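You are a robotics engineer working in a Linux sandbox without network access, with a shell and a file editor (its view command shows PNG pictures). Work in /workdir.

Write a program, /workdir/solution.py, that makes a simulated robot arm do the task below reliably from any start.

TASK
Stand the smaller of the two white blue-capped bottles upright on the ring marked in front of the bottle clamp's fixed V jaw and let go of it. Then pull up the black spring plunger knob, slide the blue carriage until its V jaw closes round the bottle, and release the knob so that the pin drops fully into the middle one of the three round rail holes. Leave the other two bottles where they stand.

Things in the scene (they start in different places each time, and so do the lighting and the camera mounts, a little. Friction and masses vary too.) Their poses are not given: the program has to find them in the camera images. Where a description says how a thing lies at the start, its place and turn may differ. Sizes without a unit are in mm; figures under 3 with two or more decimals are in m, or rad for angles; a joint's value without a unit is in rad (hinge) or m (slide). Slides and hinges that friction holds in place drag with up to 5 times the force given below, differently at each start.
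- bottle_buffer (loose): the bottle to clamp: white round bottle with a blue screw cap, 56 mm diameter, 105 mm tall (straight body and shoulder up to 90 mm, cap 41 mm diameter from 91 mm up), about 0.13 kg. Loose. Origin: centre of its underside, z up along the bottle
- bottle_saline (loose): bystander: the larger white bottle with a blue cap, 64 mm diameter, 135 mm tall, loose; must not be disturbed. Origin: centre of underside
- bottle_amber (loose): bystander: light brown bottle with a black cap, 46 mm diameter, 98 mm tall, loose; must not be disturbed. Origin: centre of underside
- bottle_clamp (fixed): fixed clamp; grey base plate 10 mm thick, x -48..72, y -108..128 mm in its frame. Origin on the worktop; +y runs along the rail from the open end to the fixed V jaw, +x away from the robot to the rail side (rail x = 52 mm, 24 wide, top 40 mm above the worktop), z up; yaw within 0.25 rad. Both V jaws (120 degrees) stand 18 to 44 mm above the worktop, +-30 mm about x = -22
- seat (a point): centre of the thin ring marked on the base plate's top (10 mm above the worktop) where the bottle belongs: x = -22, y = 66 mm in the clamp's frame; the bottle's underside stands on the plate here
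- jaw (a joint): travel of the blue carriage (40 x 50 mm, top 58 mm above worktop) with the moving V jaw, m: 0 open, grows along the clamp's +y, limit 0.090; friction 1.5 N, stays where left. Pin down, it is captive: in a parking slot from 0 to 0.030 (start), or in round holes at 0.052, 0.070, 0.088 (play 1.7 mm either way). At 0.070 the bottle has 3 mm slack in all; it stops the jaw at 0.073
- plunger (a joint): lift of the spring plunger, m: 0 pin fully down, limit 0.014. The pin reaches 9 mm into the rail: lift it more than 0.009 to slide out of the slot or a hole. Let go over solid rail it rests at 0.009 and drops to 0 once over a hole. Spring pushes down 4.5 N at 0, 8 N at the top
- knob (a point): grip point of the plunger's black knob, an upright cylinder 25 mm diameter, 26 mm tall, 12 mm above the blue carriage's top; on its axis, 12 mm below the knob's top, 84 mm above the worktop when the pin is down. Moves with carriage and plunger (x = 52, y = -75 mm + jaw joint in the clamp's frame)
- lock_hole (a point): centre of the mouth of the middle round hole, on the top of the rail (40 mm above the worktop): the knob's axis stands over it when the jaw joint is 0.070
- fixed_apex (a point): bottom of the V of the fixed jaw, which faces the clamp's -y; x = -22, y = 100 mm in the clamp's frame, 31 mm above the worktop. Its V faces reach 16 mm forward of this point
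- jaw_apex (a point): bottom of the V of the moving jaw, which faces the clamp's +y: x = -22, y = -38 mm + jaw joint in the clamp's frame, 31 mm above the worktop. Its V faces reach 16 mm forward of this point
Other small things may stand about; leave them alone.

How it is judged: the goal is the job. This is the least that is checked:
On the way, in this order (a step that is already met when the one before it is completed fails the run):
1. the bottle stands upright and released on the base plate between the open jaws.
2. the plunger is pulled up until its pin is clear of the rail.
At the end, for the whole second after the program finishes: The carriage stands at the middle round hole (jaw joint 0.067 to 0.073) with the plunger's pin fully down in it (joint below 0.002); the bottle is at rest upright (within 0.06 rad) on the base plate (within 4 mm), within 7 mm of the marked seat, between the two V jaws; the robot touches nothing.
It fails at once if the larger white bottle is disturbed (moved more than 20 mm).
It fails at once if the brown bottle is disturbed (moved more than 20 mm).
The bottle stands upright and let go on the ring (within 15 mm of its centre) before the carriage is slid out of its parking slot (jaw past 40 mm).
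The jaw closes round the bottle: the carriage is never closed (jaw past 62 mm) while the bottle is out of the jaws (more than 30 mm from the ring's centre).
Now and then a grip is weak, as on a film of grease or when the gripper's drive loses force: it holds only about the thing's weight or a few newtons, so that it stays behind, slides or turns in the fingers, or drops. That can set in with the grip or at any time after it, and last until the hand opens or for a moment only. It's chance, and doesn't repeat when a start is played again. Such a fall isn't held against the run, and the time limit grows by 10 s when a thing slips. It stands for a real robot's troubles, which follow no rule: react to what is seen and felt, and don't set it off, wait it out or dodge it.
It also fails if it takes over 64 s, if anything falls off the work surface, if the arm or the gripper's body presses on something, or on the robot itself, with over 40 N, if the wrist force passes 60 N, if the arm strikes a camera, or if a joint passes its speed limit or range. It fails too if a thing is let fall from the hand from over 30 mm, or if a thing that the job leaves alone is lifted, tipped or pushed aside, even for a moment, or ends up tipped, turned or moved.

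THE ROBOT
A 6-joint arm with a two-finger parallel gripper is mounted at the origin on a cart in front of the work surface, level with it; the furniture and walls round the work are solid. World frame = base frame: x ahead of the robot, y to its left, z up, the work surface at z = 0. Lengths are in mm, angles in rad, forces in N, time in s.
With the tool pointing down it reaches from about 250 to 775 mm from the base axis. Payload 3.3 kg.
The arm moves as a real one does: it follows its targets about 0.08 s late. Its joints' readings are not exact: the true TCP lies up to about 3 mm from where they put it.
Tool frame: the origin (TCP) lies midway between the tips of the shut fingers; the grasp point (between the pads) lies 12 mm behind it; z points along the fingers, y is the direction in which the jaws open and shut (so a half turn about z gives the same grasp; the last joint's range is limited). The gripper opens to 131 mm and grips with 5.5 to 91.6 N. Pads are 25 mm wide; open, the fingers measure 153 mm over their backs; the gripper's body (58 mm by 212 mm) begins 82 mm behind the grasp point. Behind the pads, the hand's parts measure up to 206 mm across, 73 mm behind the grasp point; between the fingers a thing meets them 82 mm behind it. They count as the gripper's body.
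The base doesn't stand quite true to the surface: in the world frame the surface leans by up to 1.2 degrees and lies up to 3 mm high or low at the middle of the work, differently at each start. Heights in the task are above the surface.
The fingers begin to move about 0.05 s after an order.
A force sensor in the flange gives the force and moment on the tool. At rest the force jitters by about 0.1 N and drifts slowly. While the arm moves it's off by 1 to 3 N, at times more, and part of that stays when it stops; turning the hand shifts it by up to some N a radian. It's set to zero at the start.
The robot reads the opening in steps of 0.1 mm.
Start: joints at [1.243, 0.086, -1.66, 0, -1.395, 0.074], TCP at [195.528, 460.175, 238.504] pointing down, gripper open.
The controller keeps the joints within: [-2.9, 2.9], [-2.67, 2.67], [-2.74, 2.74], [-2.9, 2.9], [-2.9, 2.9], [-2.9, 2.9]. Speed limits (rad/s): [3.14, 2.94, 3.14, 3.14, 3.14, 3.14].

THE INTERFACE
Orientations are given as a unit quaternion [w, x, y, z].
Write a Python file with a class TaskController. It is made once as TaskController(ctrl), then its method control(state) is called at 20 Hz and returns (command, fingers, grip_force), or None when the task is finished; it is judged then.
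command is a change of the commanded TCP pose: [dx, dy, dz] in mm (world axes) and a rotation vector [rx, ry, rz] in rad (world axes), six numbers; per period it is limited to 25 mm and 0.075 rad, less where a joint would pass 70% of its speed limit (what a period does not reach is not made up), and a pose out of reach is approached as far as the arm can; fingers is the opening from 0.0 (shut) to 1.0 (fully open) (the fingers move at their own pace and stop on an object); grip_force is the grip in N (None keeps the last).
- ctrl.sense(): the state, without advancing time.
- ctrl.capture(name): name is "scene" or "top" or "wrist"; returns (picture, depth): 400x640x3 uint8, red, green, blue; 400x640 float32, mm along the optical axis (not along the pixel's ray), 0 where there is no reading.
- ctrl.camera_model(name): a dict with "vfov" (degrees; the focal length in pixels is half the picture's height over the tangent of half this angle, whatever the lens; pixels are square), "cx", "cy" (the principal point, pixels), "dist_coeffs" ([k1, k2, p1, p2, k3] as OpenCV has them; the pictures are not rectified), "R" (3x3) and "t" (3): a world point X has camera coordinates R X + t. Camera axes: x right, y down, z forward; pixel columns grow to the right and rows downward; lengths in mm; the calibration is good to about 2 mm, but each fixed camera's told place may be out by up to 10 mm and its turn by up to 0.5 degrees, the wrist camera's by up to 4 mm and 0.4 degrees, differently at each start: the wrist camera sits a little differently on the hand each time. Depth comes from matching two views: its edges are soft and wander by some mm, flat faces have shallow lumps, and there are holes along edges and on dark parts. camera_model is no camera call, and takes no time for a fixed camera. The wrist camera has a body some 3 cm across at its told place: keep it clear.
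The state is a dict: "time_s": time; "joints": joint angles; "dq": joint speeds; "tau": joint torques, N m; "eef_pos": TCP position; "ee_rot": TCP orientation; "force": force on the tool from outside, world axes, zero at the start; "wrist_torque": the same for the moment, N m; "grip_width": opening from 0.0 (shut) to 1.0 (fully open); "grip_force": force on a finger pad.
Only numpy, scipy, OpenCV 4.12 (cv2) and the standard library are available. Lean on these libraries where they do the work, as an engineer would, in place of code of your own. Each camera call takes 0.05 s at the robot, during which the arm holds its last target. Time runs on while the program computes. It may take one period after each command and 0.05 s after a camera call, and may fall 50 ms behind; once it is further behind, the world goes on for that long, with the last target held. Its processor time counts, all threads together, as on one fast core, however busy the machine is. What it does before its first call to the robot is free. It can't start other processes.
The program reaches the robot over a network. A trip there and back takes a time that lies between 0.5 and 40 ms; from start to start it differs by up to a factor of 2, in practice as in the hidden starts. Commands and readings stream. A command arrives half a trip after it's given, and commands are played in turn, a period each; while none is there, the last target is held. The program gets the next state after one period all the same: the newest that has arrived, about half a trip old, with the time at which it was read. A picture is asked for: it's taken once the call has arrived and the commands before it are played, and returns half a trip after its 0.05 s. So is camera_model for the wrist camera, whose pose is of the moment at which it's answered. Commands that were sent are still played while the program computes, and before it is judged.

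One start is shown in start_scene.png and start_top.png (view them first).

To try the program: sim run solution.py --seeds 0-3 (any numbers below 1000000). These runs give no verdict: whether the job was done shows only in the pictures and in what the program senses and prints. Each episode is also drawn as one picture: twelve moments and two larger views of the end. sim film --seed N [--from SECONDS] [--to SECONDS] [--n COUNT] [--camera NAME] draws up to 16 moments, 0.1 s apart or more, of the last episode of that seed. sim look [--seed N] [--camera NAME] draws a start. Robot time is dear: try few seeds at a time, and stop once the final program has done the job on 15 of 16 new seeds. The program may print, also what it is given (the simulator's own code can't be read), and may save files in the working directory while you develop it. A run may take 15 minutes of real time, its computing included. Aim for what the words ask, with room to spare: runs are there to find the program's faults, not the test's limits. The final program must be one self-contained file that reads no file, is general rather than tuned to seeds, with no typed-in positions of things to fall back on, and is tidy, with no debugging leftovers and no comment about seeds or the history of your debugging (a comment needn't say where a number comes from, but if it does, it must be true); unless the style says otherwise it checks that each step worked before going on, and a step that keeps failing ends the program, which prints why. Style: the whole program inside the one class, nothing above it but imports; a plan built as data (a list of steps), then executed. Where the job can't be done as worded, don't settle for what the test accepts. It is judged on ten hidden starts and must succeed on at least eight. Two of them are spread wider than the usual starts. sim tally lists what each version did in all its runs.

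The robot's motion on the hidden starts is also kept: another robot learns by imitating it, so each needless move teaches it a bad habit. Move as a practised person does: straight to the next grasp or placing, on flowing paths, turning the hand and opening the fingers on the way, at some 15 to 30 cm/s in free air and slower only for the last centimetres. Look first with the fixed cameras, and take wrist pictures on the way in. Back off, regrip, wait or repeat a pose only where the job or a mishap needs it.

View /workdir/start_scene.png

View /workdir/start_top.png

```bash
cd /workdir; ls -la; sim --help; sim run --help; sim look --help; sim film --help; python3 -V; nproc
```

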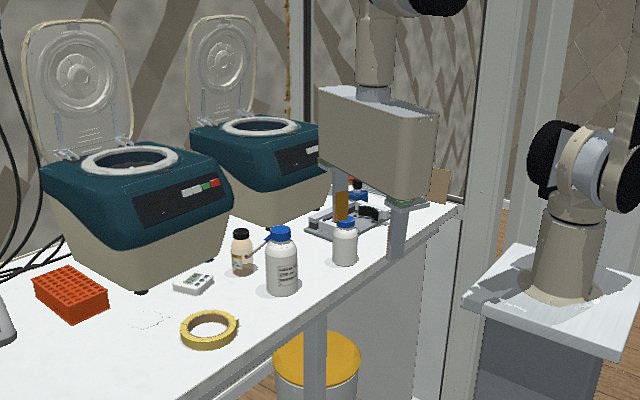

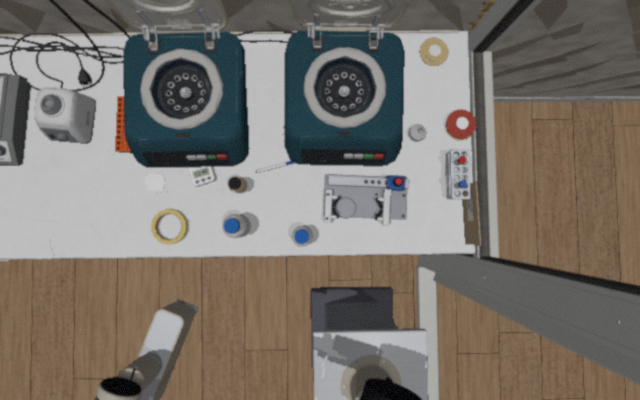

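```text
total 828
drwxr-xr-x  3 agent agent   4096 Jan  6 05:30 .
drwxr-xr-x 23 root  root    4096 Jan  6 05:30 ..
drwxr-xr-x  2 agent agent   4096 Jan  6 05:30 pics
-rw-r--r--  1 agent agent 454048 Jan  1  1970 start_scene.png
-rw-r--r--  1 agent agent 378902 Jan  1  1970 start_top.png
usage: sim [-h] {run,look,film,tally} ...

positional arguments:
  {run,look,film,tally}

options:
  -h, --help            show this help message and exit
usage: sim run [-h] [--seeds SEEDS] [--film] program

positional arguments:
  program

options:
  -h, --help     show this help message and exit
  --seeds SEEDS
  --film
usage: sim look [-h] [--seed SEED] [--camera CAMERA]

options:
  -h, --help       show this help message and exit
  --seed SEED
  --camera CAMERA
usage: sim film [-h] [--seed SEED] [--from START] [--to STOP] [--n N]
                [--camera CAMERA]

options:
  -h, --help       show this help message and exit
  --seed SEED
  --from START
  --to STOP
  --n N
  --camera CAMERA
Python 3.13.15
4
```

```bash
cd /workdir; mkdir -p d; cat > probe.py <<'E'
import numpy as np, pickle, time, os
class TaskController:
    def __init__(s, ctrl):
        s.c=ctrl
    def control(s, st):
        out={'st':st}
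        for n in ('top','scene','wrist'):
            out[n]=(s.c.capture(n), s.c.camera_model(n))
        k=len([f for f in os.listdir('d') if f.startswith('p')])
        pickle.dump(out,open('d/p%d.pkl'%k,'wb'))
        if k==0:
            print(st)
            for n in ('top','scene','wrist'): print(n,out[n][1])
        return None
E
sim run probe.py --seeds 0-7; ls d pics
```

```text
seed 0: ran (1.51 s)
  peaks (forces smoothed over 0.04 s; joint_speed as a share of its limit): {'wrist_N': 0.05, 'joint_speed': 0.0}
seed 1: ran (1.52 s)
  peaks (forces smoothed over 0.04 s; joint_speed as a share of its limit): {'wrist_N': 0.03, 'joint_speed': 0.0}
seed 2: ran (1.55 s)
  peaks (forces smoothed over 0.04 s; joint_speed as a share of its limit): {'wrist_N': 0.03, 'joint_speed': 0.0}
  printed:
    {'time_s': 0.0, 'joints': array([ 1.24302199e+00,  8.65124444e-02, -1.66077640e+00,  1.16888861e-04,
           -1.39520613e+00,  7.40193378e-02]), 'dq': array([-0.00085321, -0.0012342 ,  0.00162881,  0.00095226,  0.00169351,
           -0.00200599]), 'tau': array([ 3.33097099e-02, -2.28253938e+01,  2.29483368e+01, -9.84583135e-01,
           -4.45775008e-02, -5.02558916e-03]), 'eef_pos': array([195.40730981, 459.97914381, 238.07143458]), 'ee_rot': array([ 2.30579037e-04,  8.33992911e-01,  5.51774969e-01, -3.92036462e-04]), 'force': array([0., 0., 0.]), 'wrist_torque': array([-0.00015702,  0.00148596,  0.00112055]), 'grip_force': 0.0, 'grip_width': 0.9998932764140877}
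    top {'vfov': 44.51292625164155, 'cx': 324.69321315169094, 'cy': 190.30570056988935, 'dist_coeffs': array([-0.01914366,  0.        ,  0.        ,  0.        ,  0.        ]), 'R': array([[-0.02996167, -0.99934629, -0.02023103],
           [-0.99594414,  0.03156535, -0.08425502],
           [ 0.08483854,  0.01762455, -0.99623883]]), 't': array([ 156.7787263 ,  551.05124923, 1370.32072094])}
    scene {'vfov': 41.69190973517948, 'cx': 322.7653098341398, 'cy': 202.54868407716967, 'dist_coeffs': array([-0.05905312,  0.        ,  0.        ,  0.        ,  0.        ]), 'R': array([[-0.78153235, -0.62376852, -0.01095535],
           [-0.23957057,  0.31628438, -0.91791619],
           [ 0.57603223, -0.71475662, -0.39662306]]), 't': array([ 502.14714389,  147.53740878, 1061.22230761])}
    wrist {'vfov': 49.740553048872165, 'cx': 320.3465468924065, 'cy': 194.18719168410902, 'dist_coeffs': array([0.00843403, 0.        , 0.        , 0.        , 0.        ]), 'R': array([[ 9.20342750e-01, -3.91112798e-01,  5.37496084e-05],
           [-3.79347188e-01, -8.92623165e-01,  2.43556148e-01],
           [-9.52099481e-02, -2.24175524e-01, -9.69886798e-01]]), 't': array([-21.61626047, 451.89483453, 549.15459384])}
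seed 3: ran (1.53 s)
  peaks (forces smoothed over 0.04 s; joint_speed as a share of its limit): {'wrist_N': 0.03, 'joint_speed': 0.0}
seed 4: ran (1.52 s)
  peaks (forces smoothed over 0.04 s; joint_speed as a share of its limit): {'wrist_N': 0.05, 'joint_speed': 0.0}
seed 5: ran (1.55 s)
  peaks (forces smoothed over 0.04 s; joint_speed as a share of its limit): {'wrist_N': 0.03, 'joint_speed': 0.0}
seed 6: ran (1.53 s)
  peaks (forces smoothed over 0.04 s; joint_speed as a share of its limit): {'wrist_N': 0.02, 'joint_speed': 0.0}
seed 7: ran (1.52 s)
  peaks (forces smoothed over 0.04 s; joint_speed as a share of its limit): {'wrist_N': 0.02, 'joint_speed': 0.0}
8 run
d:
p0.pkl
p1.pkl
p2.pkl
p3.pkl
p4.pkl
p5.pkl
p6.pkl
p7.pkl

pics:
```

```bash
cd /workdir; cat > v.py <<'E'
import pickle,cv2,numpy as np
T=[];S=[];W=[]
for k in range(8):
    o=pickle.load(open(f'd/p{k}.pkl','rb'))
    T.append(cv2.resize(o['top'][0][0][100:300,160:480],None,fx=2,fy=2,interpolation=cv2.INTER_CUBIC));S.append(o['scene'][0][0]);W.append(o['wrist'][0][0])
    for n in ('top','scene','wrist'):
        m=o[n][1];print(k,n,np.round(-m['R'].T@m['t']),round(m['vfov'],1),m['dist_coeffs'][0].round(3))
for n,L in (('T',T),('S',S),('W',W)):
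    cv2.imwrite(f'd/{n}.png',np.vstack([np.hstack(L[i:i+2]) for i in range(0,8,2)])[...,::-1])
E
python3 v.py
```

View /workdir/d/T.png

View /workdir/d/S.png

```text
0 top [ 437.  115. 1415.] 44.5 -0.019
0 scene [-184. 1025.  562.] 41.7 -0.059
0 wrist [244. 518. 423.] 49.7 0.008
1 top [ 429.  126. 1405.] 44.5 -0.019
1 scene [-182. 1042.  546.] 41.7 -0.059
1 wrist [244. 518. 423.] 49.7 0.008
2 top [ 458.  138. 1393.] 44.5 -0.019
2 scene [-175. 1024.  561.] 41.7 -0.059
2 wrist [244. 518. 423.] 49.7 0.008
3 top [ 475.  146. 1384.] 44.5 -0.019
3 scene [-149. 1050.  557.] 41.7 -0.059
3 wrist [244. 518. 423.] 49.7 0.008
4 top [ 432.  117. 1408.] 44.5 -0.019
4 scene [-167. 1051.  563.] 41.7 -0.059
4 wrist [244. 518. 423.] 49.7 0.008
5 top [ 457.  119. 1416.] 44.5 -0.019
5 scene [-149. 1059.  588.] 41.7 -0.059
5 wrist [244. 518. 423.] 49.7 0.008
6 top [ 472.  147. 1381.] 44.5 -0.019
6 scene [-158. 1057.  580.] 41.7 -0.059
6 wrist [244. 518. 423.] 49.7 0.008
7 top [ 440.  129. 1381.] 44.5 -0.019
7 scene [-196. 1031.  551.] 41.7 -0.059
7 wrist [244. 518. 423.] 49.7 0.008
```

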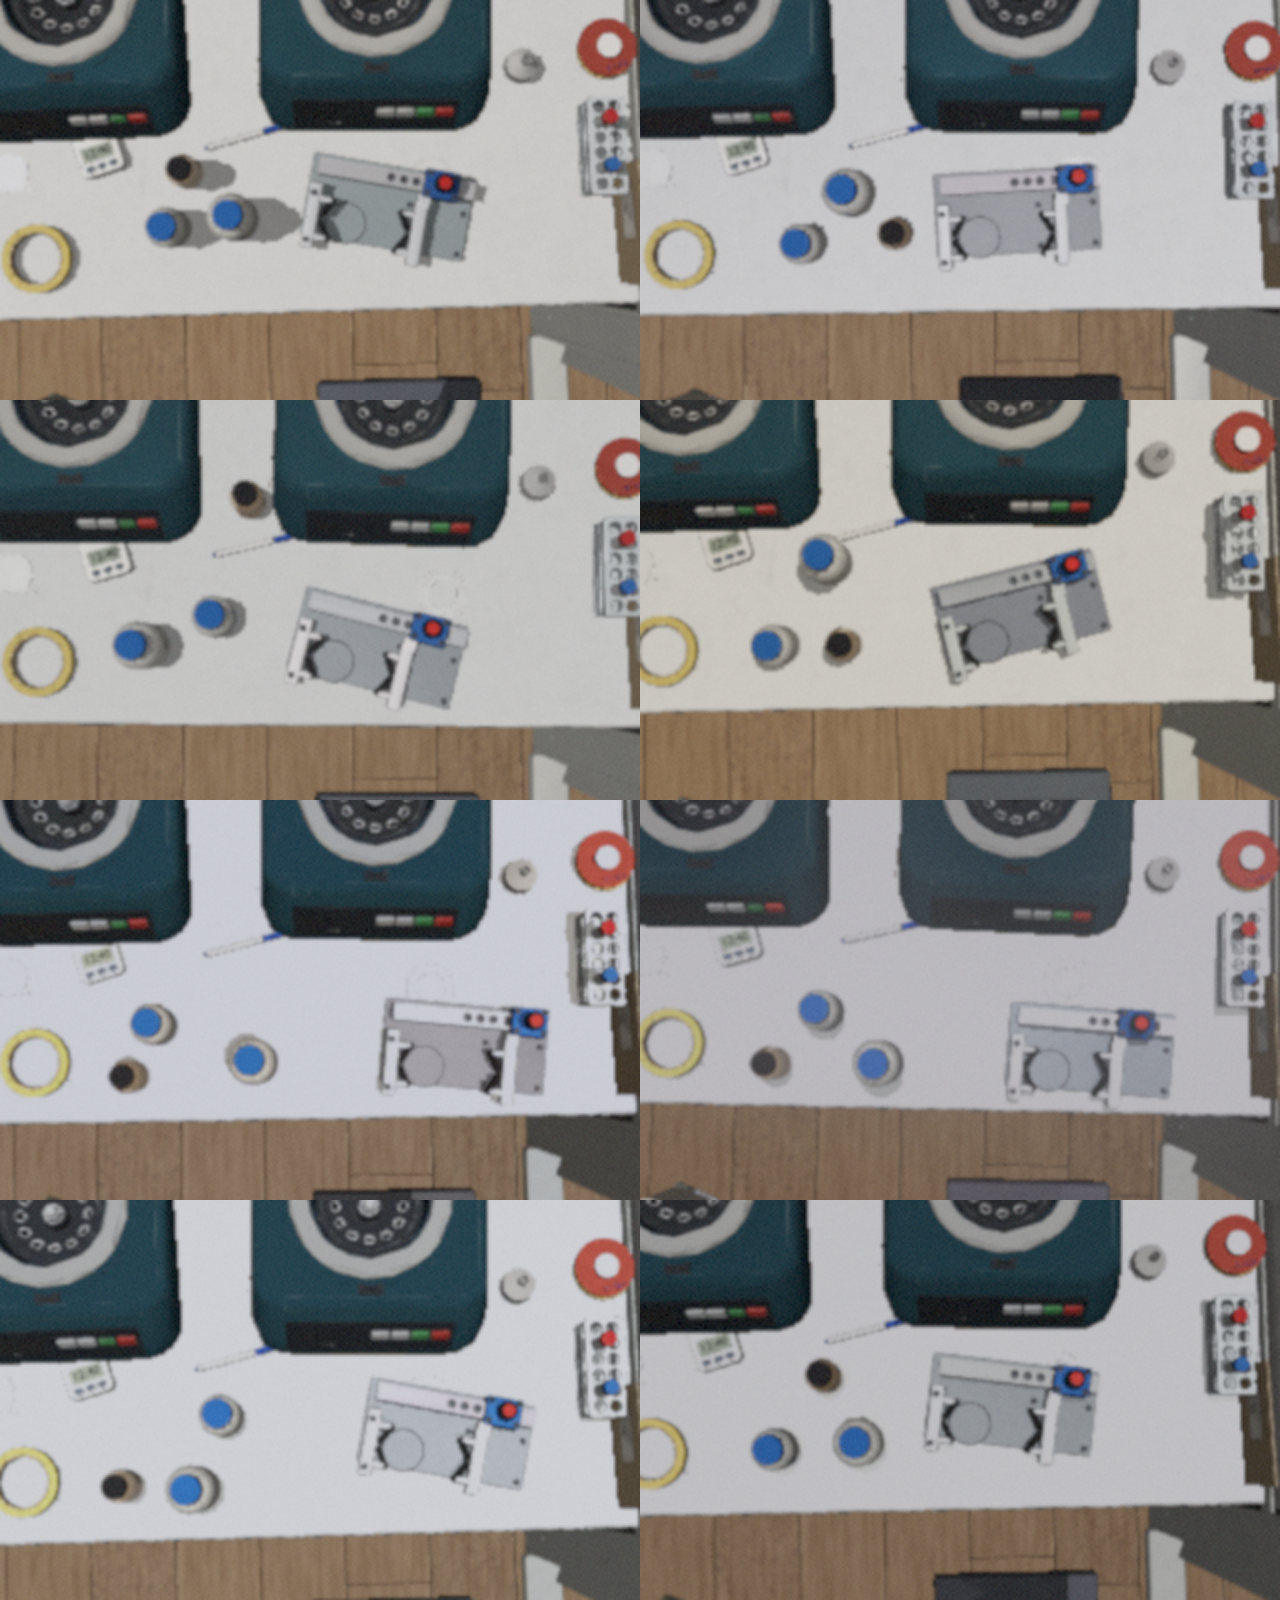

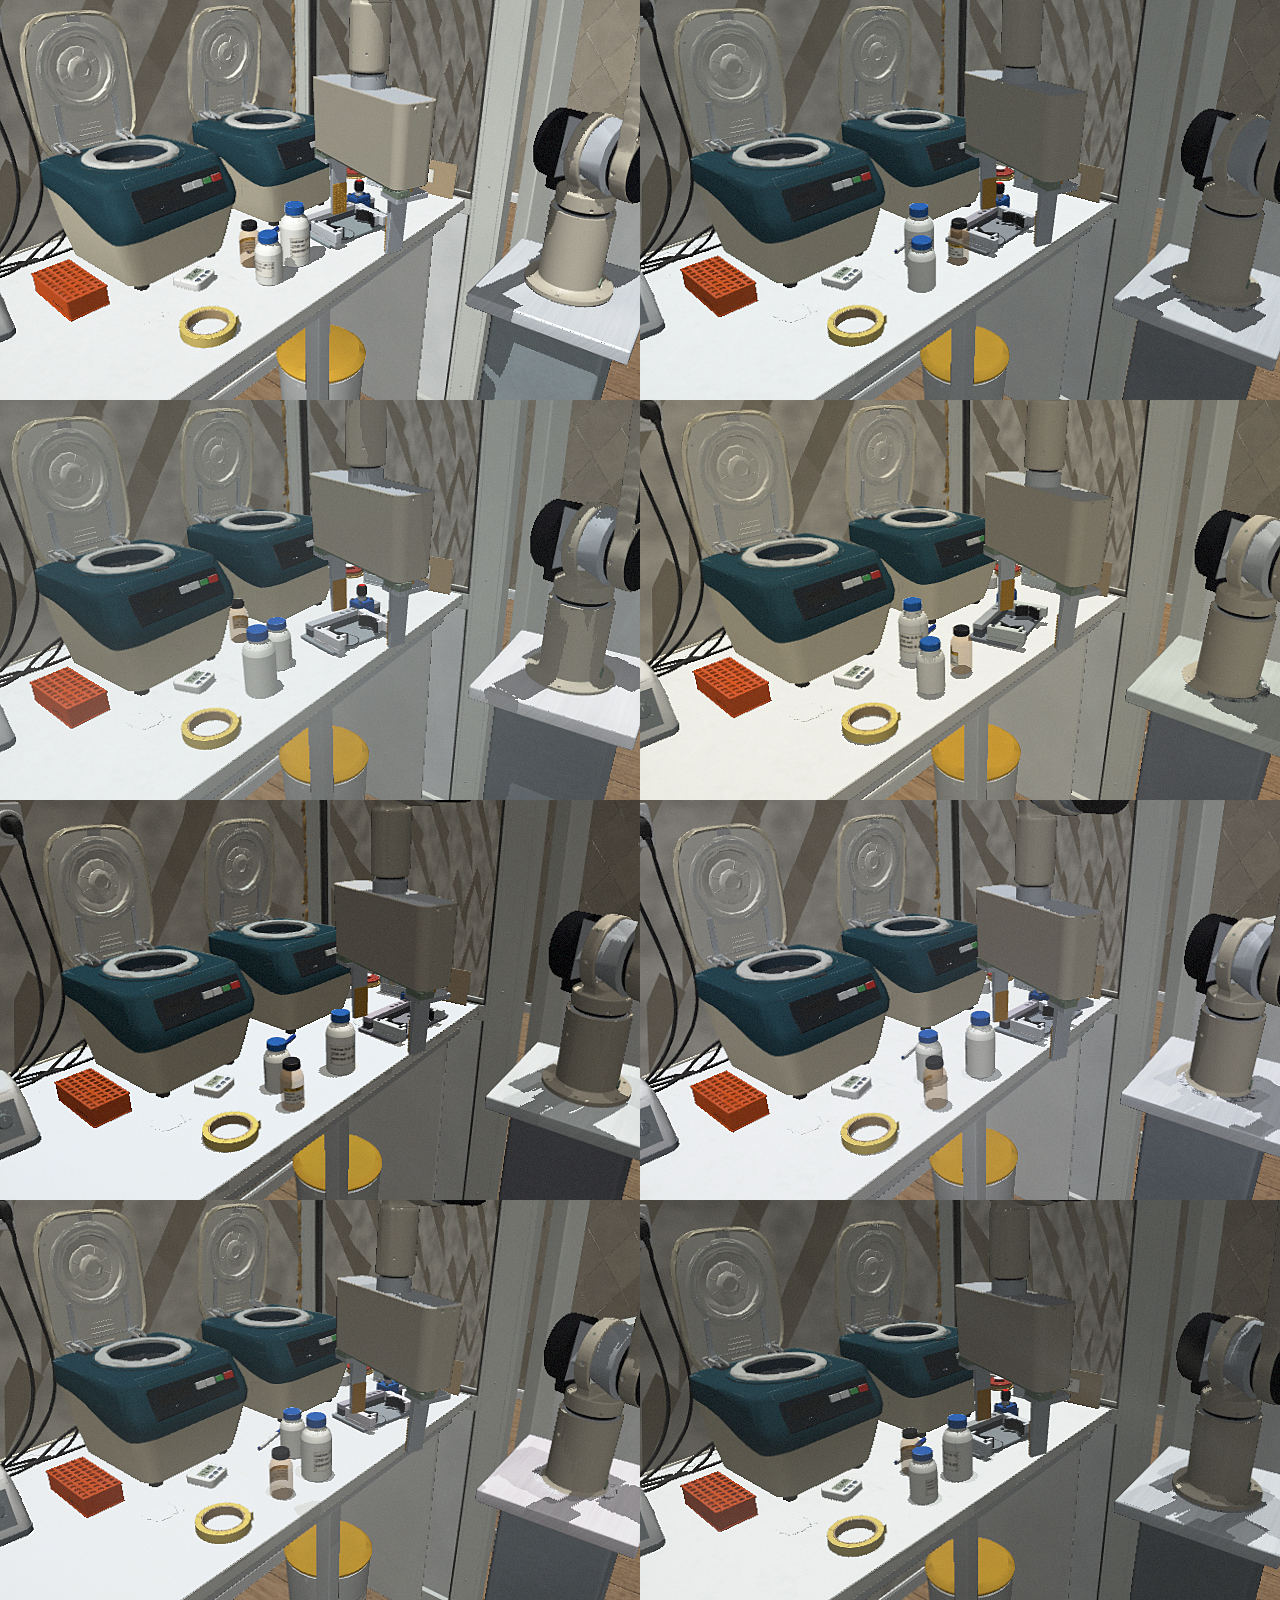

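```bash
cd /workdir; cat > u.py <<'E'
import pickle,cv2,numpy as np
def cloud(dep,m):
    f=200/np.tan(np.radians(m['vfov'])/2);K=np.array([[f,0,m['cx']],[0,f,m['cy']],[0,0,1]])
    uv=np.dstack(np.meshgrid(np.arange(640.),np.arange(400.))).reshape(-1,1,2)
    r=cv2.undistortPoints(uv,K,np.array(m['dist_coeffs'])).reshape(400,640,2)
    P=np.dstack([r*dep[...,None],dep]);return (P-m['t'])@m['R']
def col(z,lo,hi,valid):
    c=cv2.applyColorMap(np.clip((z-lo)/(hi-lo)*255,0,255).astype(np.uint8),cv2.COLORMAP_TURBO);c[~valid]=0;return c
E
cat > v.py <<'E'
from u import *
L=[]
for k in (0,2,3,5):
    o=pickle.load(open(f'd/p{k}.pkl','rb'));(im,d),m=o['top'];P=cloud(d,m)
    L.append(cv2.resize(col(P[...,2],-20,150,d>0)[100:300,160:480],None,fx=2,fy=2,interpolation=0))
    print(np.round(P[[250,250,150,150,160],[100,450,320,380,340]]))
(im,d),m=o['scene'];P=cloud(d,m);L.append(col(P[...,2],-20,300,d>0));L.append(o['wrist'][0][0][...,::-1].copy())
cv2.imwrite('d/T.png',np.vstack([np.hstack(L[i:i+2]) for i in range(0,6,2)]))
from scipy.spatial.transform import Rotation as Ro
st=o['st'];R=Ro.from_quat(np.roll(st['ee_rot'],-1)).as_matrix();m=o['wrist'][1]
print(R,R.T@(-m['R'].T@m['t']-st['eef_pos']),R.T@m['R'].T)
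E
python3 v.py
```

View /workdir/d/T.png

```text
[[ 404.  791.   18.]
 [ 373. -221.  -31.]
 [ 640.  145.  217.]
 [ 635.   -4.  215.]
 [ 618.   96.  187.]]
[[ 403.  787.   14.]
 [ 403. -204.   -4.]
 [ 652.  161.  221.]
 [ 651.   16.  226.]
 [ 630.  112.  207.]]
[[3.760e+02 7.760e+02 1.000e+00]
 [4.750e+02 1.460e+02 1.384e+03]
 [6.230e+02 1.490e+02 2.010e+02]
 [6.200e+02 4.000e+00 2.030e+02]
 [6.020e+02 9.900e+01 1.530e+02]]
[[ 457.  119. 1416.]
 [ 386. -235.   13.]
 [ 633.  140.  220.]
 [ 637.   -8.  219.]
 [ 613.   89.  191.]]
[[ 3.91111419e-01  9.20343252e-01 -3.95694201e-04]
 [ 9.20342894e-01 -3.91111616e-01 -8.12869976e-04]
 [-9.02879996e-04 -4.62516160e-05 -9.99999591e-01]] [  72.10729244   21.61912418 -184.54611391] [[ 6.19055014e-06 -9.70106481e-01 -2.42679654e-01]
 [ 9.99999996e-01 -1.68725590e-05  9.29568202e-05]
 [-9.42726406e-05 -2.42679654e-01  9.70106477e-01]]
```

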